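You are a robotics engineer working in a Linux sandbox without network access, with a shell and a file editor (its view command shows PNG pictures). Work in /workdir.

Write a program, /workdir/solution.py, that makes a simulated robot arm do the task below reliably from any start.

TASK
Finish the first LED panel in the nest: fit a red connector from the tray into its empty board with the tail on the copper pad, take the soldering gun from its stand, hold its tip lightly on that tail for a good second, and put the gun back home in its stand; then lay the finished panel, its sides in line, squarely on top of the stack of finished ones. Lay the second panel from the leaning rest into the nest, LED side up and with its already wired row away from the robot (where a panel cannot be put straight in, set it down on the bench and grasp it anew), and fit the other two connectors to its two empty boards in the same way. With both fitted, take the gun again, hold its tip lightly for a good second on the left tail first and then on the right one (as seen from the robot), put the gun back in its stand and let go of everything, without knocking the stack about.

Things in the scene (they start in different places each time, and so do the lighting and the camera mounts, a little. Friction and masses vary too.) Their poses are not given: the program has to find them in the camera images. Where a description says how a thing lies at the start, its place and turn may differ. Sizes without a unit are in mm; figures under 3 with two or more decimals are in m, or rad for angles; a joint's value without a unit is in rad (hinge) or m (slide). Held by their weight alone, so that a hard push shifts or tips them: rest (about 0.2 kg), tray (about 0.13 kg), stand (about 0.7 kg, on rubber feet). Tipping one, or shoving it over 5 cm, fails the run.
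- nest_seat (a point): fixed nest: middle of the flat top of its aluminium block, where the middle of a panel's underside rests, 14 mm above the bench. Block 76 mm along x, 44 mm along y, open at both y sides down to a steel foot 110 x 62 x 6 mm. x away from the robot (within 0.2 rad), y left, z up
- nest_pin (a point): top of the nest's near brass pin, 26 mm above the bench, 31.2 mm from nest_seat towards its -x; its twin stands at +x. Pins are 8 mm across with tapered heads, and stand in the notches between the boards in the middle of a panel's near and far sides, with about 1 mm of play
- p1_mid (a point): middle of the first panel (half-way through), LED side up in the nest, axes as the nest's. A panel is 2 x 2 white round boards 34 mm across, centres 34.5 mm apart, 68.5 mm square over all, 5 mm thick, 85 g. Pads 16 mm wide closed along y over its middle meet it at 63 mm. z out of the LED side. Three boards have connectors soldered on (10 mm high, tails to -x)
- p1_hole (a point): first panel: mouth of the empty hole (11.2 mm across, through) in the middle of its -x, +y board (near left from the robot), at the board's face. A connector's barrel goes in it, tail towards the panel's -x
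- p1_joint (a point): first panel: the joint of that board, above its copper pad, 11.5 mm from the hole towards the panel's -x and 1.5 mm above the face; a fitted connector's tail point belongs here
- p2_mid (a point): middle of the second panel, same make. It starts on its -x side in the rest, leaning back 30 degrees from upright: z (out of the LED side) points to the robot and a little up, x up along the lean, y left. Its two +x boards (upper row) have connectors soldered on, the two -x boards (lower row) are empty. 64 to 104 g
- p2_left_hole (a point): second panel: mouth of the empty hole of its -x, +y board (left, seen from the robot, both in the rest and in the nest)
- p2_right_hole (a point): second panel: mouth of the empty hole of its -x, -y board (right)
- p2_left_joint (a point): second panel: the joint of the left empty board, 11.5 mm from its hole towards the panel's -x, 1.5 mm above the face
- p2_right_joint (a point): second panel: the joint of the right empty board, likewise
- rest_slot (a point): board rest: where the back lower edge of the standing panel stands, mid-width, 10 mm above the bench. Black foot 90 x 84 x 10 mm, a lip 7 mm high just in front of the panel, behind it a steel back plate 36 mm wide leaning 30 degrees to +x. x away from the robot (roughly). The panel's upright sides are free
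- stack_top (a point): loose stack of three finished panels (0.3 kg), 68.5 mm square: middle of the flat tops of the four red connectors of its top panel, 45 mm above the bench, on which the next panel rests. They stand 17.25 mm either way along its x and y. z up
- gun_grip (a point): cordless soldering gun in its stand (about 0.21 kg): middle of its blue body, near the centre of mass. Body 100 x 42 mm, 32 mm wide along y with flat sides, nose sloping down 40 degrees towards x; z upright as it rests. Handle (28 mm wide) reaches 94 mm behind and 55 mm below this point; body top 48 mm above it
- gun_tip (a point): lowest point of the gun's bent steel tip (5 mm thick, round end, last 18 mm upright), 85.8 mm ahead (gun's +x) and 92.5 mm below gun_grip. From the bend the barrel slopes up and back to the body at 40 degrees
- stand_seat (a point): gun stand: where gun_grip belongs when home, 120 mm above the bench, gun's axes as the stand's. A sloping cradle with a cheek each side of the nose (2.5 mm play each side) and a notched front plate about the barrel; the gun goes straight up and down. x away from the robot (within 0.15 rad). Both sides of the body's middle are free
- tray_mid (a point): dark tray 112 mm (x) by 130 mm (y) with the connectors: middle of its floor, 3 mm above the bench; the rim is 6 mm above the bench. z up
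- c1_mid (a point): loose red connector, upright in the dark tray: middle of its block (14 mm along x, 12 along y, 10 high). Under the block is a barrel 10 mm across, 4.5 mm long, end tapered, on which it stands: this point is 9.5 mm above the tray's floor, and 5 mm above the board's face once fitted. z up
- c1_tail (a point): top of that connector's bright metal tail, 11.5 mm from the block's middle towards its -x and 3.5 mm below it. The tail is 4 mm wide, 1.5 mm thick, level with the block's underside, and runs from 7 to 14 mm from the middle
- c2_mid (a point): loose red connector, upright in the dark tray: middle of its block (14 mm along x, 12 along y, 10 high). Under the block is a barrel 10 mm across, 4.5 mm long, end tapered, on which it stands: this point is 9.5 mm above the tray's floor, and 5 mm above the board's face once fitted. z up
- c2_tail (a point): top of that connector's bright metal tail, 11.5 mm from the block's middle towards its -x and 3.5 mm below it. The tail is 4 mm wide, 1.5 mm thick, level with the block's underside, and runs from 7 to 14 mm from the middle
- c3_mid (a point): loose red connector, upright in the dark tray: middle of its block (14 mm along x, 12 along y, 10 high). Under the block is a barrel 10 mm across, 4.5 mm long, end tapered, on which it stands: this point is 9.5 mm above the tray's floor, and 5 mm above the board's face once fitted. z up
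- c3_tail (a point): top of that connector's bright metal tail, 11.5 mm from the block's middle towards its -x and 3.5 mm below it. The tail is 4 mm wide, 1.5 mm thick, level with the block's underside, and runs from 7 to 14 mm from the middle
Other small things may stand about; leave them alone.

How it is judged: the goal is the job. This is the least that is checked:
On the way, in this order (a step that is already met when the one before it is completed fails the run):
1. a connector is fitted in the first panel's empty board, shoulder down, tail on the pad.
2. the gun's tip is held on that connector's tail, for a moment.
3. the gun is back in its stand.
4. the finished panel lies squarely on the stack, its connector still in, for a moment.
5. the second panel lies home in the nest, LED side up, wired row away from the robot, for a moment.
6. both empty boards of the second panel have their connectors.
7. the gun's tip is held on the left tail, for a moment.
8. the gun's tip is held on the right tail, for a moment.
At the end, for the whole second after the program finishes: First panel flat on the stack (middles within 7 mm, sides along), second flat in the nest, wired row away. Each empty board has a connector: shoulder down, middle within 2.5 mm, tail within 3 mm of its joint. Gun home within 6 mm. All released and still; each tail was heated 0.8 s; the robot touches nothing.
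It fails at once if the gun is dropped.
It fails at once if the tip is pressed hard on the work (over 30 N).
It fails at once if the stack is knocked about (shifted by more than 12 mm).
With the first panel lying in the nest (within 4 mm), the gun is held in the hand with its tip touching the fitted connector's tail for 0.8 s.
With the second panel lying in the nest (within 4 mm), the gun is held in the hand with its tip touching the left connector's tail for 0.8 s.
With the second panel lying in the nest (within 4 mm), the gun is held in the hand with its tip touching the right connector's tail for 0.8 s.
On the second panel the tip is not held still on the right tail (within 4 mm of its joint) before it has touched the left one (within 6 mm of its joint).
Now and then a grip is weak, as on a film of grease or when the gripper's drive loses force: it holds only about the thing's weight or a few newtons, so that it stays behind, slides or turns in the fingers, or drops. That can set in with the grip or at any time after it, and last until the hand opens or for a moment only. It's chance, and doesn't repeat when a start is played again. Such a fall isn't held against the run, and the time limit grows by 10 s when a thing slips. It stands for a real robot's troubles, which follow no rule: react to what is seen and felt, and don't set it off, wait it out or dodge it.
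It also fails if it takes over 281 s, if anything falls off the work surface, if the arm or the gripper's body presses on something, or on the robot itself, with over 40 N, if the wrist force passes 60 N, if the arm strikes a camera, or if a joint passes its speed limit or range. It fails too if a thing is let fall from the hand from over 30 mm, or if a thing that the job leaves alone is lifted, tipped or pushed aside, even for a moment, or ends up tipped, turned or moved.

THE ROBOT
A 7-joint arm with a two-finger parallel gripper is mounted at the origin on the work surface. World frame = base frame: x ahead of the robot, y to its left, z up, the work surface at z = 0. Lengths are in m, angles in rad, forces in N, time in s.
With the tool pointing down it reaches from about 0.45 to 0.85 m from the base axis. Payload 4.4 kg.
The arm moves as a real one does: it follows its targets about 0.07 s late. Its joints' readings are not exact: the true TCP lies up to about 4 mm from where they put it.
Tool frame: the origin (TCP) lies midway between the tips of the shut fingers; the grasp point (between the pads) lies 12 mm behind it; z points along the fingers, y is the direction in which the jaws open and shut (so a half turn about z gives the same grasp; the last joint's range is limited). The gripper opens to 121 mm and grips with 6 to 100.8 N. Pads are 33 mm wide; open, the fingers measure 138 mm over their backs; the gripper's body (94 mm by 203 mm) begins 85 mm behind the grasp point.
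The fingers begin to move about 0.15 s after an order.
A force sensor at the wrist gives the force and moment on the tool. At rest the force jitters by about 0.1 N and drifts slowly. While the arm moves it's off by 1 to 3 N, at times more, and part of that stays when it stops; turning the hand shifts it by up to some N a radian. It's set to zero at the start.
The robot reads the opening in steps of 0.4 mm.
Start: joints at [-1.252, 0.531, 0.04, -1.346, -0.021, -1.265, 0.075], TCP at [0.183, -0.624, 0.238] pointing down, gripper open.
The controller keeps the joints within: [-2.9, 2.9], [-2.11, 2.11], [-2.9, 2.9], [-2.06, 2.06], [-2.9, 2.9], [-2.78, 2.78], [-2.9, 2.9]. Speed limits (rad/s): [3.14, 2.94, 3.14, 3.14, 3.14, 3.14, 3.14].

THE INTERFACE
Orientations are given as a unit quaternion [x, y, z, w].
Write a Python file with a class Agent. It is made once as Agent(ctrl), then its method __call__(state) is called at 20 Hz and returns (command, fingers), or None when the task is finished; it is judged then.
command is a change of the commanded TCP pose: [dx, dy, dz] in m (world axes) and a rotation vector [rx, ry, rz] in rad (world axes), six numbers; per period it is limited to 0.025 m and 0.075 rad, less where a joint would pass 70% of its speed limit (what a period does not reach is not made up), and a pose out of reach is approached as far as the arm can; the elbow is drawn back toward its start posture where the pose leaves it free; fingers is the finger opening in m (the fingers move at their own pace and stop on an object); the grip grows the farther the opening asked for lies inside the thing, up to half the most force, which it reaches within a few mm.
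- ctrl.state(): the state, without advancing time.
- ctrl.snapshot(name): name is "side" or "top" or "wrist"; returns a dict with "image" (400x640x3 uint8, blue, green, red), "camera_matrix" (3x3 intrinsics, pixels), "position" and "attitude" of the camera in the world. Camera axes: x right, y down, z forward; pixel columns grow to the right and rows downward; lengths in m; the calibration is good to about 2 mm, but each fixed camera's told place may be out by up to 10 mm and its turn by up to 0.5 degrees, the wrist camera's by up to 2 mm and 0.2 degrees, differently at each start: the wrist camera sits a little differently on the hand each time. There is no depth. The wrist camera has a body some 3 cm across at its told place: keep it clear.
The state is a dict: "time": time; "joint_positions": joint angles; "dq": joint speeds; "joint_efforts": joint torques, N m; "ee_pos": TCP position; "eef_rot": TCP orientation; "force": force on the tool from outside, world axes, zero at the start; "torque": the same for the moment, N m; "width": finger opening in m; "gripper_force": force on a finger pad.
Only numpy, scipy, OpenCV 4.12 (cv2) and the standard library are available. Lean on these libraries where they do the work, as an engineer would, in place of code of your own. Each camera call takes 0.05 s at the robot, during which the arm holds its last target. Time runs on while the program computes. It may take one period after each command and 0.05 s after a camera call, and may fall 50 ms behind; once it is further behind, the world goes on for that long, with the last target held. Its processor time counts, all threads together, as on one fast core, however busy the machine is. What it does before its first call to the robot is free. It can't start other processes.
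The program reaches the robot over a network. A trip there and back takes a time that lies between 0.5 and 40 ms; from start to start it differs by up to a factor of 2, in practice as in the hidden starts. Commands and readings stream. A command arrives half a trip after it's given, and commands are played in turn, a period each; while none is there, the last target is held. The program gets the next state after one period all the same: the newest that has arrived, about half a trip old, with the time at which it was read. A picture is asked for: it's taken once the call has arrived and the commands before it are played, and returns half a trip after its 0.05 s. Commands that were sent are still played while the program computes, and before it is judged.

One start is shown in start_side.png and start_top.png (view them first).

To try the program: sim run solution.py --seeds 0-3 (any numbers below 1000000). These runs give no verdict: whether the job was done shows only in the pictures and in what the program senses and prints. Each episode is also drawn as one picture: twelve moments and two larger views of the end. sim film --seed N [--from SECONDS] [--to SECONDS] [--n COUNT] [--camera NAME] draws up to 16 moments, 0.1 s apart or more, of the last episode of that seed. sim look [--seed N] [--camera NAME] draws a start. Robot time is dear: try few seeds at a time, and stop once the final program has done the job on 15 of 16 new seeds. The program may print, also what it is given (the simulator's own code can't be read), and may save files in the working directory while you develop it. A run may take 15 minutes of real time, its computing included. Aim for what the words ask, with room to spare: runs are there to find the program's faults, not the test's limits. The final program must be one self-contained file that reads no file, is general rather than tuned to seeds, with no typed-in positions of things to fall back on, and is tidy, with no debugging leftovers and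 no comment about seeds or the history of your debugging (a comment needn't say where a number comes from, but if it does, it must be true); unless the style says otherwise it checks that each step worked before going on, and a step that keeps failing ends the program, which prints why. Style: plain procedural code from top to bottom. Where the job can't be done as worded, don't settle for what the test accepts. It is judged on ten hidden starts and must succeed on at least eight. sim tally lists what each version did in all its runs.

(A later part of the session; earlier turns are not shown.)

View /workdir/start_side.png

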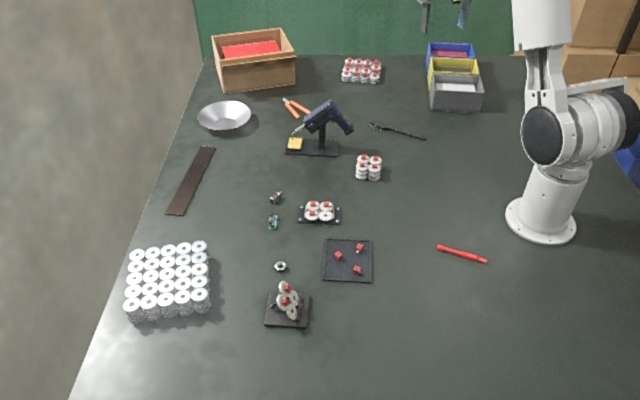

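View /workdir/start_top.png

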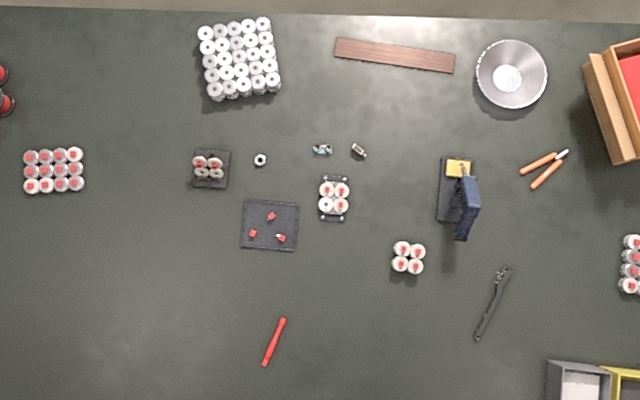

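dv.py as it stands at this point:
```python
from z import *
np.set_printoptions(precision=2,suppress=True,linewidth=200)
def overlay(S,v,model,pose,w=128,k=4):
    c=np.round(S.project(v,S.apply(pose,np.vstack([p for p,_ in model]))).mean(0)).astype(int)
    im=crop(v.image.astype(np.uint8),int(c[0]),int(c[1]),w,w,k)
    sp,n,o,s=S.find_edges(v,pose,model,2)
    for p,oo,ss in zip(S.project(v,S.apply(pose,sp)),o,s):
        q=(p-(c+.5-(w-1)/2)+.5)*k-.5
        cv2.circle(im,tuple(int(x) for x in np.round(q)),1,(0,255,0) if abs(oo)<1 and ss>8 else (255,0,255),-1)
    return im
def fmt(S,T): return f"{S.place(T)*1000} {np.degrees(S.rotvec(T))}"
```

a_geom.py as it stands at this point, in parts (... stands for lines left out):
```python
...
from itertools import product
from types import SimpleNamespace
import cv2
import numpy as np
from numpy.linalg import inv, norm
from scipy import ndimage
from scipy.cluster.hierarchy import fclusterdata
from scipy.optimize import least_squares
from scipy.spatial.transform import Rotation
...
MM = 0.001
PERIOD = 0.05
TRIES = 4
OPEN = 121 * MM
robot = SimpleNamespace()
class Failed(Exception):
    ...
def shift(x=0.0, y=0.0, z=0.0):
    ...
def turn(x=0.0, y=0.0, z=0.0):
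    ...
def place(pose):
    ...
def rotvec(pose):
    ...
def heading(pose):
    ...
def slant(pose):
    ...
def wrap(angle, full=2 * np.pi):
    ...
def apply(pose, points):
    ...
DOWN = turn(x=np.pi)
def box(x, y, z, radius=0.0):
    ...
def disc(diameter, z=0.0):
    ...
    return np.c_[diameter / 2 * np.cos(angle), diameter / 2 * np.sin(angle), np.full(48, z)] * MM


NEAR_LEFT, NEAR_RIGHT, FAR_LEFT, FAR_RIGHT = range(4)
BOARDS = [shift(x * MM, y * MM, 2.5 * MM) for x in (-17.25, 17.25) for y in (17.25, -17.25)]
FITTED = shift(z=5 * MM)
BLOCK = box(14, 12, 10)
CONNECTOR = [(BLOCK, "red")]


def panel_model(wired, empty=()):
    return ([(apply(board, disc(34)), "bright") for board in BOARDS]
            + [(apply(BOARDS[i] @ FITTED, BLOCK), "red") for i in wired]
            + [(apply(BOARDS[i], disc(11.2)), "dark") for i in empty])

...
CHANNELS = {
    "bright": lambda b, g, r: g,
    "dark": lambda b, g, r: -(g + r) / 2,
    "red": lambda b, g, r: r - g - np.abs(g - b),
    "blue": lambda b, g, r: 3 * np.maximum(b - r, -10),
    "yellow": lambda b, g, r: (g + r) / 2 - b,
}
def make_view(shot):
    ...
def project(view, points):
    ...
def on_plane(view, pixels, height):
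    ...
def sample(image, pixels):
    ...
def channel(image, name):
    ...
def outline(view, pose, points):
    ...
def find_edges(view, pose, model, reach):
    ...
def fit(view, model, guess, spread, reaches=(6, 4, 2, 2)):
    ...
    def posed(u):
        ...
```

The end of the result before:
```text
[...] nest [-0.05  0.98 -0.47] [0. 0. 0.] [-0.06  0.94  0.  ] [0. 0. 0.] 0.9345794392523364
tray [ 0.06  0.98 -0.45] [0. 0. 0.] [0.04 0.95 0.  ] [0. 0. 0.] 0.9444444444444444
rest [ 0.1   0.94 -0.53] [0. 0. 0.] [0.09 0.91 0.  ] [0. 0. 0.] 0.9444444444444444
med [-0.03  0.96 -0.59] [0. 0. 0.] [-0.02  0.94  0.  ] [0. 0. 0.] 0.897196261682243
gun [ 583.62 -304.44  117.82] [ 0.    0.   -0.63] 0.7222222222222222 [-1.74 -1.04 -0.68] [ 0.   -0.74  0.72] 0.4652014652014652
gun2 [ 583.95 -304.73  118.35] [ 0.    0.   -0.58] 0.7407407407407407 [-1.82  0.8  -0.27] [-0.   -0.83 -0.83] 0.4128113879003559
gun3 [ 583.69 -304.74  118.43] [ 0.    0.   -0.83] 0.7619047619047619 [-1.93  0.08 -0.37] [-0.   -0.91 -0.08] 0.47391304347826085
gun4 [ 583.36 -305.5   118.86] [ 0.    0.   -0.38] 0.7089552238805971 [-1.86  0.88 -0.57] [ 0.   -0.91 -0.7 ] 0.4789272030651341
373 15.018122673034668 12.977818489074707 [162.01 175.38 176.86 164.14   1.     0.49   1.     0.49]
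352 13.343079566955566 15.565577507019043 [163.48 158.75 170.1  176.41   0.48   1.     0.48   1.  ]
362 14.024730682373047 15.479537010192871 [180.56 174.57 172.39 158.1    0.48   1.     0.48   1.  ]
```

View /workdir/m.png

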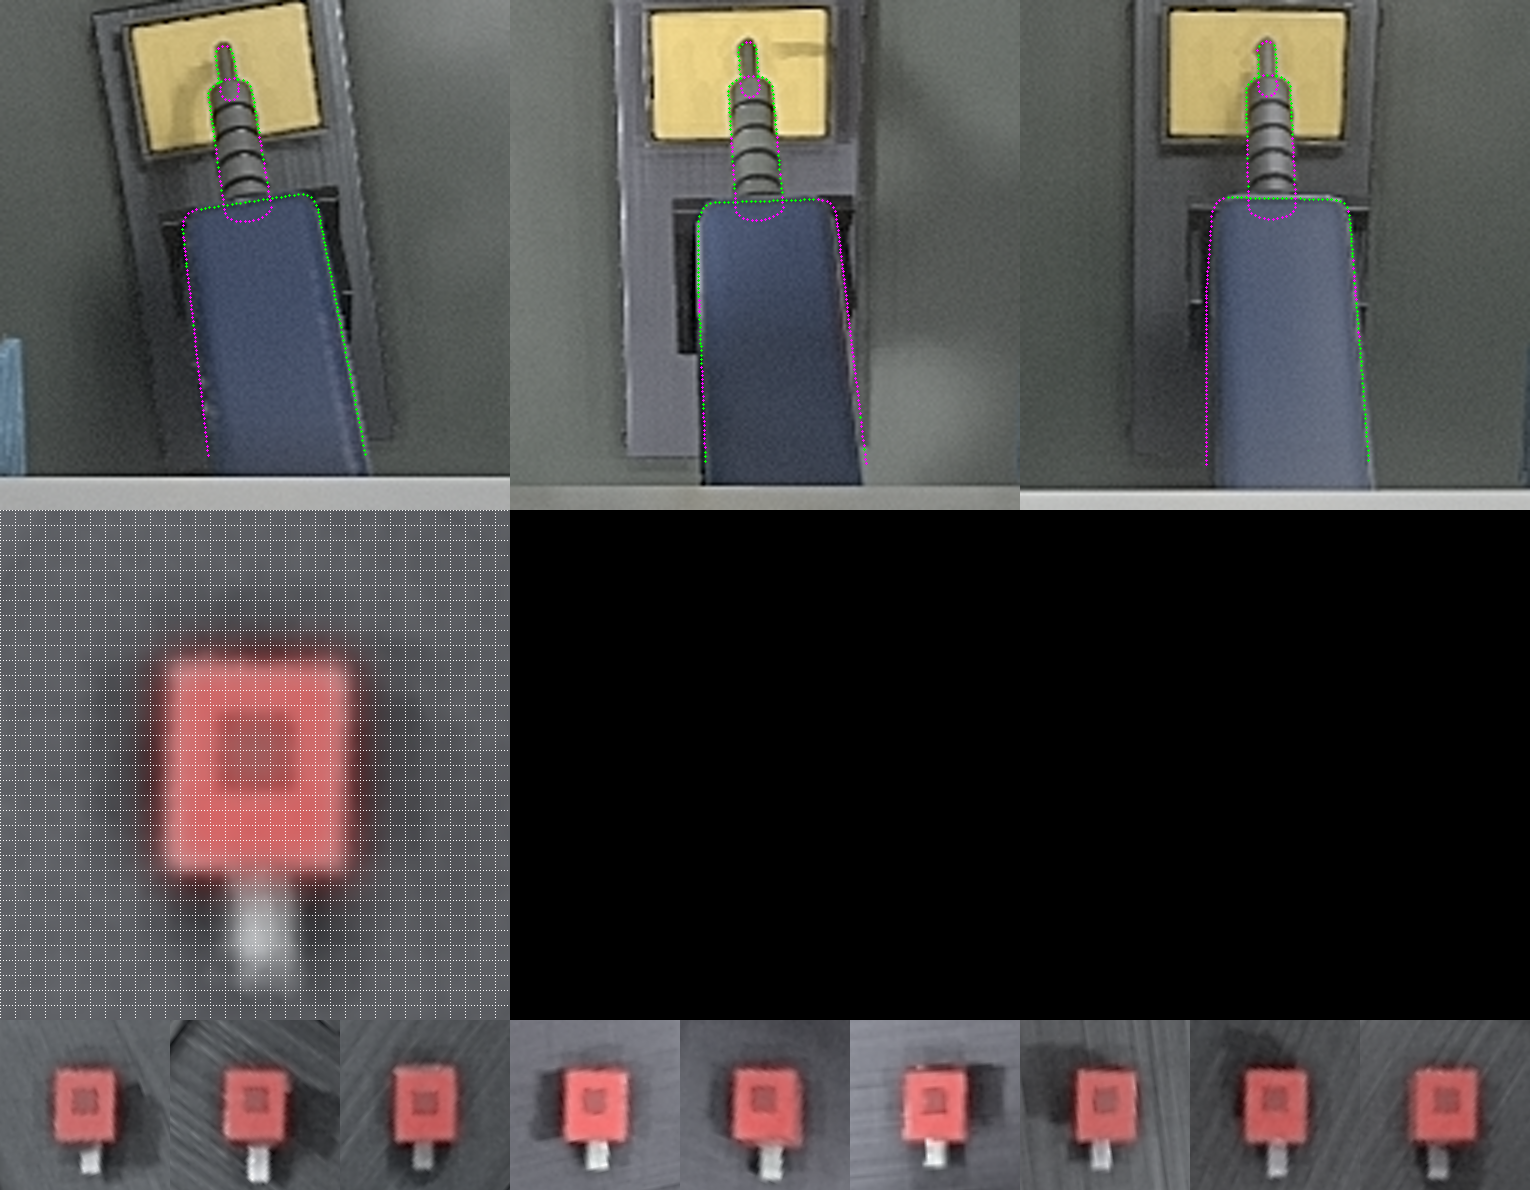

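```bash
cd /workdir; python3 - <<'E'
s=open('a_geom.py').read()
s=s.replace('''CONNECTOR = [(BLOCK, "red")]
''','''MARK = shift(1 * MM, 0, 5 * MM)  # the dark square on a block's top, set away from the tail
CONNECTOR = [(apply(shift(z=5 * MM), box(14, 12, 0)), "red"), (apply(MARK, box(5, 5, 0)), "dark")]
PADS = [(apply(shift(0, y * MM, -50 * MM), box(31.6, 2.4, 100)), "blue") for y in (-61.9, 61.9)]
SLOPE = turn(y=np.radians(40))
TIP = np.array([85.8, 0, -92.5]) * MM
GUN = [(apply(SLOPE, box(99, 31, 42, 5)), "blue"),
       (apply(SLOPE @ turn(y=np.pi / 2), np.vstack([disc(12, 60), disc(12, 98)])), "dark"),
       (apply(SLOPE @ shift(105.5 * MM), box(18, 5, 5, 2.49)), "dark")]
SPONGE = shift(80 * MM, 0, -105 * MM)  # top of the stand's yellow sponge, from the gun's seat
STAND = [(apply(SPONGE, box(40, 53.5, 0)), "bright")]
''')
open('a_geom.py','w').write(s)
E
cat > b_arm.py <<'E'


def blobs(view, name, level):
    """The pixels of each patch in which a colour channel passes a level."""
    mask = (channel(view.image, name) > level) & (view.clear > 0)
    labels = cv2.connectedComponents(mask.astype(np.uint8))[1]
    patches = ndimage.value_indices(labels, ignore_value=0).values()
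    return [np.c_[columns, rows] for rows, columns in patches if len(rows) > 25]


def wrist_view():
    """A wrist picture, with the gripper's body and fingers masked out."""
    view = make_view(robot.ctrl.snapshot("wrist"))
    view.hand = view.camera @ inv(robot.told_mount)
    view.camera = view.hand @ robot.mount
    view.clear[int(project(view, apply(view.hand, (-12 * MM, 0, 0)))[1]):] = 0
    for side in (-1, 1):
        finger = [(x * MM, side * (robot.state["width"] / 2 + y * MM), z * MM)
                  for x in (-17, 17) for y, z in ((0, 0), (6, 0), (2, -97), (12, -97))]
        corners = project(view, apply(view.hand, finger)).round().astype(np.int32)
        cv2.fillConvexPoly(view.clear, cv2.convexHull(corners), 0)
    return view


def calibrate_mount(views):
    """Correct the wrist camera's told place by where it sees the open pads."""
    image = np.median([view.image for view in views], axis=0)
    view = SimpleNamespace(image=image, matrix=views[0].matrix, camera=robot.told_mount,
                           clear=np.zeros_like(views[0].clear))
    (left, bottom), (right, _) = project(view, [(-12 * MM, y * MM, 0) for y in (-77, 77)]).astype(int)
    view.clear[:bottom, left:right] = 1
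    pads, agreement = fit(view, PADS, np.eye(4), (3, 3, 1, 0, 0, 0), (6, 4, 3, 3))
    if agreement < 0.4:
        raise Failed("the wrist camera does not see the finger pads")
    robot.mount = shift(*-place(pads)[:2]) @ robot.told_mount


# ---------------------------------------------------------------- the arm

SIDEWAYS = np.array([1, 1, 0, 1, 1, 1])


def hand():
    return shift(*robot.state["ee_pos"]) @ turn(*Rotation.from_quat(robot.state["eef_rot"]).as_rotvec())


def bearing(point):
    return np.arctan2(point[1], point[0])


def twist(pose):
    """How far the hand is turned from the middle of the last joint's range."""
    return wrap(heading(pose) - bearing(place(pose)) - 0.06)


def reachable(pose):
    shoulder_to_wrist = norm(apply(pose, (0, 0, -0.376)) - (0, 0, 0.287))
    return 0.493 < shoulder_to_wrist < 0.9 and abs(twist(pose)) < 2.75


def step(goal, steer=0):
    """One period's command. Along the axes in `steer` the arm's tracking error is taken out."""
    def between(a, b):
        return np.r_[place(b) - place(a), rotvec(b @ inv(a))]

    command = between(robot.target, goal) + 0.15 * steer * between(hand(), robot.target)
    robot.target = goal
    yield command, robot.fingers


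def wait(seconds):
    for _ in range(round(seconds / PERIOD)):
        yield from step(robot.target)


def move(goal, pace=1.0):
    """A smooth straight move; the hand turns the way its last joint allows."""
    start = robot.target
    way = place(goal) - place(start)
    first, last = (bearing(place(pose)) + twist(pose) for pose in (start, goal))
    level = turn(z=-first) @ shift(*-place(start)) @ start
    tipping = rotvec(turn(z=-last) @ goal @ inv(level))
    extent = max(norm(way) / 0.35, abs(last - first) / 1.6, norm(tipping) / 0.8)
    seconds = max(1.9 * extent, 1.6 * np.sqrt(extent)) / pace
    steer = SIDEWAYS if norm(way[:2]) < MM and abs(last - first) + norm(tipping) < 0.01 else 0
    for t in np.linspace(0, 1, int(seconds / PERIOD) + 2)[1:]:
        k = t ** 3 * (10 - 15 * t + 6 * t * t)
        attitude = turn(z=first + k * (last - first)) @ turn(*k * tipping) @ level
        yield from step(shift(*place(start) + k * way) @ attitude, steer)


def settle(tolerance=0.3 * MM):
    calm = 0
    for _ in range(50):
        yield from step(robot.target, 1)
        error = norm(place(hand()) - place(robot.target))
        calm = calm + 1 if error < tolerance else 0
        if calm == 3:
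            return
    if error > 3 * MM:
        raise Failed("the arm cannot reach its target")


def at_height(pose, height):
    return shift(z=height - pose[2, 3]) @ pose


def travel(goal, height=0.0, pace=1.0):
    """Go up, across at no less than `height`, and down to the goal."""
    height = max(height, goal[2, 3])
    if robot.target[2, 3] < height - MM:
        yield from move(at_height(robot.target, height), pace)
    yield from move(at_height(goal, robot.target[2, 3]), pace)
    if norm(place(hand()) - place(robot.target)) > 5 * MM:
        yield from settle(2 * MM)
    yield from move(goal, pace)
    yield from settle(0.7 * MM)


def mean_force():
    readings = []
    for _ in range(5):
        yield from step(robot.target)
        readings.append(robot.state["force"])
    return np.mean(readings, axis=0)


def give_way(force):
    """A small sideways shift that relieves a sideways force."""
    excess = force[:2] - np.clip(force[:2], -1.5, 1.5)
    return shift(*np.clip(0.02 * excess, -0.15, 0.15) * MM)


def lower(depth, speed, limit):
    """Go down until the work pushes back with `limit`. Returns the force before touching, or None."""
    yield from settle()
    free = yield from mean_force()
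    for _ in range(round(depth / speed / PERIOD)):
        force = robot.state["force"] - free
        if force[2] > limit:
            return free
        yield from step(give_way(force) @ shift(z=-speed * PERIOD) @ robot.target, SIDEWAYS)
    return None


def press(free, push, seconds):
    """Hold a light downward push; returns the forces felt."""
    felt = []
    for _ in range(round(seconds / PERIOD)):
        force = robot.state["force"] - free
        felt.append(force[2])
        rise = np.clip(0.012 * (force[2] - push), -0.1, 0.15) * MM
        yield from step(give_way(force) @ shift(z=rise) @ robot.target)
    return np.array(felt)


def set_fingers(opening):
    robot.fingers = opening
    for _ in range(30):
        yield from step(robot.target)
        if abs(robot.state["width"] - opening) < MM:
            return


def holding(width):
    return abs(robot.state["width"] - width) < 3 * MM and robot.state["gripper_force"] > 0.2


def grasp(pose, width):
    """Move in, and close on a thing of the given width while giving way to it."""
    yield from move(pose, 0.7)
    yield from settle()
    free = robot.state["force"]
    robot.fingers = width - 7 * MM
    for _ in range(14):
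        yield from step(give_way(robot.state["force"] - free) @ robot.target)


def look_at(point, yaw=0.0, height=50 * MM):
    """A wrist picture from straight above a point."""
    pose = shift(point[0], point[1], height) @ turn(z=yaw) @ DOWN @ shift(-60 * MM, 16 * MM)
    while not reachable(pose) and pose[2, 3] < 0.3:
        pose = shift(z=10 * MM) @ pose
    yield from travel(pose)
    return wrist_view()
E
cat > c_job.py <<'E'


# ---------------------------------------------------------------- finding things

scene = SimpleNamespace()
OVER_ALL = 0.19  # fingertip height that clears the gun in its stand
OVER_WORK = 0.09  # and one that clears the rest and the stack


def find_layout():
    """Rough places from the top camera: the panels by their number of red blocks, the stand by its sponge."""
    view = make_view(robot.ctrl.snapshot("top"))

    def peaks(name, blur, level, height):
        smooth = cv2.GaussianBlur(channel(view.image, name), (0, 0), blur)
        rows, columns = np.nonzero((smooth == cv2.dilate(smooth, np.ones((9, 9)))) & (smooth > level))
        return on_plane(view, np.c_[columns, rows][np.argsort(-smooth[rows, columns])], height)

    def ahead(points):
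        return [p for p in points if 0.41 < norm(p[:2]) < 0.87 and abs(bearing(p)) < 0.85]

    blocks = peaks("red", 1.5, 30, 30 * MM)
    labels = fclusterdata(blocks, 44 * MM, "distance")
    groups = {count: [] for count in (1, 2, 3, 4)}
    for label, count in zip(*np.unique(labels, return_counts=True)):
        groups.get(count, []).extend(ahead([blocks[labels == label].mean(0)]))
    sponges = ahead(peaks("yellow", 6, 25, 15 * MM))
    if not sponges or not all(groups.values()):
        raise Failed("the top camera does not show the tray, both panels, the stack and the stand")
    rest, nest, stack = (min(groups[count], key=lambda p: abs(bearing(p))) for count in (2, 3, 4))
    tray = np.mean(sorted(groups[1], key=lambda p: norm(p - nest))[:3], axis=0)
    return tray, rest, nest, stack, sponges[0]


def find_panel(view, near, within, model, height, lean=0.0, spread=(5, 5, 5, 0, 0, 0.1)):
    """The best fit of a panel near a point, trying each pair of red blocks as its far row; or None."""
    row = turn(y=-lean) @ shift(17.25 * MM, 0, 8.5 * MM)
    blocks = [on_plane(view, [patch.mean(0)], height + row[2, 3])[0] for patch in blobs(view, "red", 30)]
    blocks = [block for block in blocks if norm((block - near)[:2]) < within]
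    fits = [(None, 0.55)]
    for left, right in product(blocks, repeat=2):
        if abs(norm(left - right) - 34.5 * MM) < 6 * MM:
            guess = (shift(*(left + right) / 2) @ turn(z=bearing(left - right) - np.pi / 2)
                     @ shift(*-place(row)) @ turn(y=-lean))
            fits.append(fit(view, model, guess, spread))
    return max(fits, key=lambda found: found[1])[0]


def find_stand(view):
    patches = blobs(view, "yellow", 40)
    if patches:
        points = on_plane(view, max(patches, key=len), 15 * MM)
        middle, _, degrees = cv2.minAreaRect((points[:, :2] / MM).astype(np.float32))
        sponge = shift(*np.r_[middle, 15] * MM) @ turn(z=wrap(np.radians(degrees), np.pi / 2))
        stand, agreement = fit(view, STAND, sponge @ inv(SPONGE), (5, 5, 2, 0, 0, 0.1))
        if agreement > 0.4:
            return stand
    raise Failed("the gun's stand is not to be seen")


def find_connector(view, patch, height):
    """The pose of an upright connector, its middle at `height`, and how well it fits the red patch."""
    points = on_plane(view, patch, height + 5 * MM)
    middle, _, degrees = cv2.minAreaRect((points[:, :2] / MM).astype(np.float32))
    guesses = [shift(middle[0] * MM, middle[1] * MM, height) @ turn(z=np.radians(degrees + 90 * k))
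               for k in range(4)]
    return max((fit(view, CONNECTOR, guess, (3, 3, 0, 0, 0, 0.3), (3, 3, 2)) for guess in guesses),
               key=lambda found: found[1])


def survey():
    scene.tray, scene.rest, nest, stack, sponge = find_layout()
    views = []
    for point, height in ((sponge - (40 * MM, 0, 0), OVER_ALL), (stack, OVER_ALL), (nest, OVER_WORK)):
        views.append((yield from look_at(point, height=height)))
    calibrate_mount(views)
    for view in views:
        view.camera = view.hand @ robot.mount
    scene.stand = find_stand(views[0])
    scene.stack = find_panel(views[1], stack, 60 * MM, FINISHED, 32.5 * MM)
    scene.nest = find_panel(views[2], nest, 60 * MM, FIRST, 16.5 * MM)
    if scene.stack is None or scene.nest is None:
        raise Failed("the wrist camera does not find the stack and the first panel")
    scene.panel = scene.nest
    scene.bench = scene.nest[2, 3] - 16.5 * MM


FINISHED = panel_model(range(4))
FIRST = panel_model((NEAR_RIGHT, FAR_LEFT, FAR_RIGHT), (NEAR_LEFT,))
SECOND = panel_model((FAR_LEFT, FAR_RIGHT), (NEAR_LEFT, NEAR_RIGHT))
BARE = panel_model(())


def see_nested_panel(view):
    """Update the pose of the panel in the nest."""
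    panel, agreement = fit(view, BARE, scene.panel, (3, 3, 0.3, 0, 0, 0.05))
    if agreement < 0.4:
        raise Failed("the panel is no longer to be seen in the nest")
    scene.panel = panel


# ---------------------------------------------------------------- connectors

BLOCK_WIDTH = 12 * MM
BLOCK_GRIP = shift(8.5 * MM, 0, -2 * MM)  # set forward, so that the pads clear the nest's pin


def connector_grip(connector):
    for lean in np.radians([0, 2, -2, 4, -4, 6, -6, -9, -12]):
        grip = turn(y=lean) @ BLOCK_GRIP @ shift(z=max(0, 15 * MM * lean)) @ DOWN
        if reachable(connector @ grip):
            return grip
    return None


def fit_connector(board):
    for _ in range(TRIES + 1):
        robot.fingers = 26 * MM
        view = yield from look_at(scene.tray)
        loose = []
        for patch in blobs(view, "red", 30):
            if norm((on_plane(view, [patch.mean(0)], 15 * MM)[0] - scene.tray)[:2]) < 75 * MM:
                loose.append(find_connector(view, patch, scene.bench + 12.5 * MM))
        connector = min((c for c, q in loose if q > 0.6), key=lambda c: abs(twist(c)))
        grip = connector_grip(connector)
        if grip is None:
            back = connector @ turn(z=np.pi)
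            grip = connector_grip(back)
            yield from travel(shift(z=20 * MM) @ back @ grip, 40 * MM)
            yield from grasp(back @ grip, BLOCK_WIDTH)
            yield from travel(shift(z=3 * MM) @ back @ turn(z=-1.2) @ grip)
            yield from lower(8 * MM, 4 * MM, 2)
            yield from set_fingers(26 * MM)
            continue
        yield from travel(shift(z=20 * MM) @ connector @ shift(-40 * MM) @ grip, 40 * MM)
        connector, agreement = fit(wrist_view(), CONNECTOR, connector, (3, 3, 0, 0, 0, 0.1), (4, 3, 2))
        yield from move(shift(z=15 * MM) @ connector @ grip)
        yield from grasp(connector @ grip, BLOCK_WIDTH)
        wrist_view()
        seat = scene.panel @ BOARDS[board] @ FITTED
        yield from travel(shift(z=18 * MM) @ seat @ shift(-25 * MM) @ grip)
        view = wrist_view()
        if not holding(BLOCK_WIDTH):
            print("connector lost")
            continue
        see_nested_panel(view)
        seat = scene.panel @ BOARDS[board] @ FITTED
        yield from move(shift(z=14 * MM) @ seat @ grip)
        yield from move(shift(z=7 * MM) @ seat @ grip)
        free = yield from lower(11 * MM, 4 * MM, 4)
        if free is not None:
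            yield from press(free, 3, 0.4)
        print("insert", (place(hand()) - place(seat @ grip)) / MM)
        yield from set_fingers(18 * MM)
        view = yield from look_at(place(seat), heading(seat))
        see_nested_panel(view)
        seat = scene.panel @ BOARDS[board] @ FITTED
        connector, agreement = fit(view, CONNECTOR, seat, (3, 3, 0, 0, 0, 0.2), (4, 3, 2))
        return
    raise Failed("a connector could not be fitted")


# ---------------------------------------------------------------- the gun

GUN_WIDTH = 32 * MM
GUN_GRIP = shift(z=-12 * MM) @ DOWN
GUN_LIFT = shift(z=65 * MM)


def solder(boards):
    robot.fingers = 60 * MM
    yield from travel(at_height(scene.stand @ GUN_GRIP, OVER_ALL))
    scene.stand = find_stand(wrist_view())
    yield from grasp(scene.stand @ GUN_GRIP, GUN_WIDTH)
    view = wrist_view()
    gun, agreement = fit(view, GUN, view.hand @ inv(GUN_GRIP), (3, 0.2, 0.3, 0, 0.01, 0.003), (4, 3, 3))
    held = inv(view.hand) @ gun
    home = view.hand
    yield from move(GUN_LIFT @ robot.target, 0.6)
    wrist_view()
    for board in boards:
        def over_joint(rise):
            joint = apply(scene.panel @ BOARDS[board], (-11.7 * MM, 0, 1.5 * MM + rise))
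            return shift(*joint - apply(home @ held, TIP)) @ home
        yield from travel(over_joint(16 * MM), pace=0.8)
        view = wrist_view()
        see_nested_panel(view)
        fit(view, GUN, view.hand @ held, (3, 0.2, 3, 0, 0.05, 0.003), (4, 3, 3))
        yield from move(over_joint(4 * MM))
        free = yield from lower(8 * MM, 2.5 * MM, 1.2)
        felt = yield from press(free, 2.5, 1.6)
        print("solder", (place(hand()) - place(over_joint(0))) / MM, felt.round(1))
        wrist_view()
        yield from move(shift(z=16 * MM) @ robot.target)
    yield from travel(GUN_LIFT @ home, pace=0.8)
    wrist_view()
    yield from move(shift(z=4 * MM) @ home, 0.5)
    yield from lower(8 * MM, 4 * MM, 3)
    print("home", (place(hand()) - place(home)) / MM)
    yield from set_fingers(60 * MM)
    yield from travel(at_height(robot.target, OVER_ALL))
    view = wrist_view()
    scene.stand = find_stand(view)
    fit(view, GUN, scene.stand, (3, 3, 1, 0, 0.05, 0.03), (4, 3, 3))


# ---------------------------------------------------------------- panels

PANEL_WIDTH = 68.5 * MM
PANEL_OPENING = 84 * MM


def panel_grip(lean):
    """The hand on a panel's sides, leaning towards its +x, just deep enough to hold both rows."""
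    depth = max(5, 17.25 * np.sin(abs(lean)) - 0.5)
    aside = -np.sign(lean) * max(0, 16.5 - 17.25 * np.cos(lean))
    return turn(y=lean) @ DOWN @ shift(aside * MM, 0, depth * MM)


def gun_clearance(pose):
    """The gap between the gripper and the gun in its stand."""
    body = apply(SLOPE, np.mgrid[-50:51:5, -16:17:16, -21:22:7].reshape(3, -1).T * MM)
    handle = apply(SLOPE, np.mgrid[-52:-13:6, -15:16:15, -100:-20:5].reshape(3, -1).T * MM)
    points = apply(inv(pose) @ scene.stand, np.vstack([body, handle])) / MM
    return min(norm(np.maximum(np.abs(points - middle) - half, 0), axis=1).min()
               for middle, half in (((0, 0, -160), (47, 102, 63)), ((0, 0, -48), (17, 54, 48)),
                                    ((0, 0, -90), (20, 85, 8)))) * MM


def stack_first_panel():
    top = scene.stack @ shift(z=15 * MM)
    goals = sorted((top @ turn(z=k * np.pi / 2) for k in range(4)), key=lambda g: abs(heading(g)))
    plans = [(goal, panel_grip(lean)) for goal in goals for lean in np.radians([0, 5, -5, 10, -10, 15, -15, 20, -20])]
    plans = [(goal, grip) for goal, grip in plans if reachable(goal @ grip) and reachable(scene.panel @ grip)]
    goal, grip = max(plans, key=lambda plan: min(gun_clearance(plan[0] @ plan[1]), 12 * MM))
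    print("stack plan", np.degrees(heading(goal)), np.degrees(np.pi - slant(grip)), gun_clearance(goal @ grip))
    robot.fingers = PANEL_OPENING
    yield from travel(shift(z=40 * MM) @ scene.panel @ shift(-25 * MM) @ grip)
    see_nested_panel(wrist_view())
    yield from move(shift(z=22 * MM) @ scene.panel @ grip)
    yield from grasp(scene.panel @ grip, PANEL_WIDTH)
    wrist_view()
    yield from travel(shift(z=15 * MM) @ goal @ grip, 85 * MM, 0.8)
    view = wrist_view()
    fit(view, FINISHED, view.hand @ inv(grip), (3, 0.5, 3, 0.01, 0.1, 0.02))
    yield from move(shift(z=4 * MM) @ goal @ grip)
    yield from lower(9 * MM, 4 * MM, 2)
    print("stack", (place(hand()) - place(goal @ grip)) / MM)
    yield from set_fingers(PANEL_OPENING)
    view = yield from look_at(place(goal), height=OVER_ALL)
    fit(view, FINISHED, goal, (5, 5, 5, 0.05, 0.05, 0.1))


def nest_second_panel():
    robot.fingers = PANEL_OPENING
    yield from travel(shift(scene.rest[0] - 50 * MM, scene.rest[1], 0.11) @ turn(y=-0.35) @ DOWN)
    panel = find_panel(wrist_view(), scene.rest, 70 * MM, SECOND, 41 * MM, np.radians(60), (5, 5, 5, 0.05, 0.05, 0.05))
    grips = [panel_grip(lean) for lean in np.radians(np.arange(30, 50, 2))]
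    grip = next(g for g in grips if reachable(panel @ g))
    print("rest plan", np.degrees(np.pi - slant(grip)))
    yield from move(panel @ grip @ shift(-15 * MM, 0, -55 * MM))
    yield from settle()
    panel, agreement = fit(wrist_view(), SECOND, panel, (3, 3, 3, 0.02, 0.02, 0.02))
    yield from grasp(panel @ grip, PANEL_WIDTH)
    wrist_view()
    yield from move(shift(*panel[:3, :3] @ (25 * MM, 0, 1 * MM)) @ robot.target, 0.6)
    yield from travel(shift(z=20 * MM) @ scene.nest @ grip, 0.125, 0.8)
    view = wrist_view()
    panel, agreement = fit(view, SECOND, view.hand @ inv(grip), (3, 0.5, 3, 0.01, 0.1, 0.02))
    grip = inv(panel) @ view.hand
    yield from move(shift(z=13 * MM) @ scene.nest @ grip)
    yield from lower(18 * MM, 5 * MM, 4)
    print("nest", (place(hand()) - place(scene.nest @ grip)) / MM)
    yield from set_fingers(PANEL_OPENING)
    view = yield from look_at(place(scene.nest), height=OVER_WORK)
    scene.panel, agreement = fit(view, SECOND, scene.nest, (5, 5, 5, 0, 0, 0.1))


# ---------------------------------------------------------------- the job

def do_job():
    robot.target, robot.fingers = hand(), OPEN
    robot.mount = robot.told_mount = inv(hand()) @ make_view(robot.ctrl.snapshot("wrist")).camera
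    try:
        yield from survey()
        yield from fit_connector(NEAR_LEFT)
        yield from solder([NEAR_LEFT])
        yield from stack_first_panel()
        yield from nest_second_panel()
        yield from fit_connector(NEAR_LEFT)
        yield from fit_connector(NEAR_RIGHT)
        yield from solder([NEAR_LEFT, NEAR_RIGHT])
        print("Job done.")
    except Failed as reason:
        print(f"Stopped: {reason}.")


class Agent:
    def __init__(self, ctrl):
        robot.ctrl = ctrl
        self.job = do_job()

    def __call__(self, state):
        robot.state = state
        return next(self.job, None)
E
cat > hooks.py <<'E'


# ======== development hooks
import pickle, sys, traceback, time as _t
np.set_printoptions(precision=2, suppress=True, linewidth=220)
LOG = dict(states=[], views=[], fits=[], tags=[])
VERB = @VERB@
_fit, _wv, _Agent, _grasp = fit, wrist_view, Agent, grasp
def _who(k=2):
    f = sys._getframe(k); return f"{f.f_code.co_name}:{f.f_lineno}"
def wrist_view():
    v = _wv(); v.t = robot.state['time']; v.who = _who(); v.width = robot.state['width']; LOG['views'].append(v); return v
def fit(view, model, guess, spread, *a, **k):
    T, q = _fit(view, model, guess, spread, *a, **k); w = _who()
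    LOG['fits'].append((getattr(view, 't', -1), w, model, guess, T, q))
    if VERB and not w.startswith(('find_conn', 'find_panel', '<')):
        d = inv(guess) @ T
        print(f"{robot.state['time']:.1f} {w} q={q:.2f} d={place(d)*1000} {np.degrees(rotvec(d))}")
    return T, q
def grasp(*a, **k):
    r = yield from _grasp(*a, **k)
    if VERB: print(f"{robot.state['time']:.1f} grasp w={robot.state['width']*1000:.1f} F={robot.state['gripper_force']:.1f} q={robot.state['joint_positions']}")
    return r
class Agent(_Agent):
    def __call__(self, state):
        try:
            out = _Agent.__call__(self, state)
        except Exception:
            print(traceback.format_exc()); out = None
        LOG['states'].append(dict(state, target=robot.target, fingers=robot.fingers))
        if out is None:
            for v in LOG['views']: v.image = v.image.astype(np.uint8)
            LOG['scene'] = scene
            name = f"d/log_{int(scene.tray[0]*1e4)}_{int(scene.tray[1]*1e4)}_{int(state['time']*10)}.pkl"
            pickle.dump(LOG, open(name, 'wb')); print(name)
        return out
E
cat > mk.sh <<'E'
cat a_geom.py b_arm.py c_job.py > solution.py
(cat solution.py; sed "s/@VERB@/${1:-0}/" hooks.py; [ -n "$2" ] && cat $2) > dev.py
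E
sh mk.sh 1; time sim run dev.py --seeds 0
```

```text
seed 0: ran (146.52 s, 0.22 s of it while the program computed)
  peaks (forces smoothed over 0.04 s; joint_speed as a share of its limit): {'wrist_N': 9.39, 'joint_speed': 0.51}
  printed:
    8.1 calibrate_mount:239 q=0.85 d=[-1.43  0.75 -0.65] [0. 0. 0.]
    8.1 find_stand:447 q=0.72 d=[-0.85  0.03 -0.72] [0.   0.   0.06]
    12.6 fit_connector:528 q=0.93 d=[1.18 0.32 0.  ] [ 0.    0.   -0.67]
    15.1 grasp w=10.9 F=50.4 q=[ 0.54  0.66 -0.22 -1.86  0.23 -0.64  1.12]
    17.6 see_nested_panel:488 q=0.83 d=[ 0.62 -0.47  0.04] [0.   0.   0.11]
    insert [-0.06 -0.01 -0.03]
    23.9 see_nested_panel:488 q=0.97 d=[-0.46  0.44 -0.04] [ 0.    0.   -0.04]
    23.9 fit_connector:550 q=0.98 d=[-0.25  0.02  0.  ] [0.   0.   0.21]
    26.9 find_stand:447 q=0.75 d=[-0.63  0.09 -0.85] [ 0.    0.   -0.23]
    29.4 grasp w=31.8 F=50.4 q=[-0.43  0.61 -0.02 -1.58  0.01 -0.95 -0.52]
    29.4 solder:568 q=0.67 d=[ 0.37  0.16 -0.02] [ 0.    0.03 -0.12]
    34.1 see_nested_panel:488 q=0.95 d=[-0.33  0.68  0.02] [0.   0.   0.08]
    34.1 solder:580 q=0.74 d=[ 0.18 -0.15 -0.17] [ 0.    0.27 -0.06]
    solder [ 0.03  0.01 -1.43] [1.4 1.9 2.2 2.3 2.3 2.3 2.3 2.2 2.2 2.2 2.3 2.2 2.3 2.5 2.7 2.8 2.8 2.8 2.8 2.8 2.8 2.9 2.8 2.7 2.8 2.8 2.7 2.8 2.8 2.7 2.8 2.8]
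    home [ 0.01 -0.08 -0.03]
    47.6 find_stand:447 q=0.76 d=[-1.05 -0.41 -0.88] [0.  0.  0.3]
    47.6 solder:596 q=0.69 d=[ 0.57  0.4  -0.53] [ 0.    0.01 -0.1 ]
    stack plan -13.560711144057805 4.999999999999995 0.030918462716832535
    50.9 see_nested_panel:488 q=0.93 d=[ 0.78 -1.02  0.03] [ 0.    0.   -0.11]
    53.3 grasp w=66.3 F=50.4 q=[ 0.03  0.68 -0.03 -1.78  0.05 -0.78  0.15]
    56.6 stack_first_panel:637 q=0.78 d=[-0.56 -0.08 -0.35] [0.13 1.95 0.26]
    stack [-0.16 -0.12 -0.65]
    61.8 stack_first_panel:643 q=0.99 d=[-0.92  1.29 -0.47] [-0.39 -0.79 -0.06]
    rest plan 29.999999999999993
    69.2 nest_second_panel:655 q=0.82 d=[-0.47 -0.57 -0.57] [-0.1  -0.23  0.14]
    72.1 grasp w=66.3 F=50.3 q=[ 1.21  0.84 -0.53 -1.84 -0.13 -0.29  1.18]
    78.0 nest_second_panel:661 q=0.80 d=[-1.22 -0.03 -0.49] [-0.16  1.07 -0.09]
    nest [ 0.06 -0.02 -0.2 ]
    84.4 nest_second_panel:668 q=0.96 d=[-1.16  0.31 -0.22] [0.   0.   0.22]
    89.0 fit_connector:528 q=0.97 d=[ 0.68 -0.51  0.  ] [ 0.    0.   -0.87]
    91.9 grasp w=11.3 F=50.4 q=[ 0.48  0.66 -0.31 -1.9   0.33 -0.62  1.01]
    93.8 see_nested_panel:488 q=0.92 d=[ 0.57 -0.62  0.08] [ 0.  0. -0.]
    insert [-0.01  0.   -0.35]
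    99.8 see_nested_panel:488 q=0.93 d=[-0.42  0.53  0.01] [ 0.    0.   -0.03]
    99.8 fit_connector:550 q=1.00 d=[-0.24 -0.03  0.  ] [0.   0.   0.09]
    104.0 fit_connector:528 q=0.96 d=[1.51 0.24 0.  ] [ 0.    0.   -0.46]
    106.5 grasp w=10.9 F=50.4 q=[ 0.38  0.68 -0.14 -1.79  0.14 -0.68  1.37]
    108.5 see_nested_panel:488 q=0.92 d=[-0.09 -0.29  0.19] [0.   0.   0.01]
    insert [ 0.22 -0.03  0.02]
    114.6 see_nested_panel:488 q=0.94 d=[-0.43  0.48  0.03] [ 0.    0.   -0.18]
    114.6 fit_connector:550 q=1.00 d=[-0.19  0.09  0.  ] [0.  0.  0.5]
    117.4 find_stand:447 q=0.76 d=[-1.04 -0.31 -1.13] [0.   0.   0.09]
    119.7 grasp w=31.8 F=50.3 q=[-0.44  0.61 -0.02 -1.58  0.01 -0.95 -0.52]
    119.7 solder:568 q=0.71 d=[ 0.46  0.1  -0.04] [ 0.    0.17 -0.07]
    124.5 see_nested_panel:488 q=0.95 d=[0.03 0.54 0.01] [0.   0.   0.05]
    124.5 solder:580 q=0.72 d=[-0.14 -0.13 -0.27] [-0.   -0.   -0.04]
    solder [-0.03  0.01 -2.11] [1.4 1.9 2.3 2.3 2.3 2.3 2.3 2.4 2.3 2.3 2.4 2.3 2.4 2.4 2.6 2.7 2.7 2.6 2.8 2.9 2.8 2.8 2.8 2.7 2.9 2.7 2.7 2.8 2.8 2.7 2.7 2.8]
    131.4 see_nested_panel:488 q=0.96 d=[-0.3  -0.03  0.  ] [ 0.    0.   -0.04]
    131.4 solder:580 q=0.67 d=[-0.28 -0.11 -0.81] [ 0.   -0.32 -0.03]
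    solder [ 0.07 -0.04 -2.08] [1.4 1.8 2.  2.1 2.1 2.  1.9 2.1 2.2 2.1 2.2 2.5 2.5 2.6 2.6 2.6 2.6 2.6 2.7 2.7 2.7 2.7 2.6 2.6 2.6 2.6 2.7 2.7 2.7 2.7 2.7 2.7]
    home [0.03 0.02 0.  ]
    145.1 find_stand:447 q=0.77 d=[-1.07 -0.21 -1.16] [0.   0.   0.06]
    145.1 solder:596 q=0.75 d=[ 0.49  0.46 -0.45] [-0.   -0.03 -0.39]
    Job done.
    d/log_5195_1371_1450.pkl
seed 0 drawn, picture: /workdir/pics/film_6_0.png
1 run

real	3m53.532s
user	0m0.030s
sys	0m0.013s
```

View /workdir/pics/film_6_0.png

```bash
cd /workdir; cat > lv.py <<'E'
# usage: lv.py log [t0 t1 | who-substring] 
from dv import *
import sys
L=pickle.load(open(sys.argv[1],'rb'))
vs=L['views']
if len(sys.argv)>3 and sys.argv[2][0].isdigit(): vs=[v for v in vs if float(sys.argv[2])<=v.t<=float(sys.argv[3])]
full='full' in sys.argv
ims=[]
for v in vs:
    im=v.image[:256].copy() if full else crop(v.image,338,160,150,190,2)
    cv2.putText(im,f'{v.t:.1f} {v.who}',(3,14),0,.45,(0,255,255),1); ims.append(im)
cv2.imwrite('m.png',grid(ims,2 if full else 5))
E
python3 lv.py d/log_5195_1371_1450.pkl 12 86
```

View /workdir/m.png

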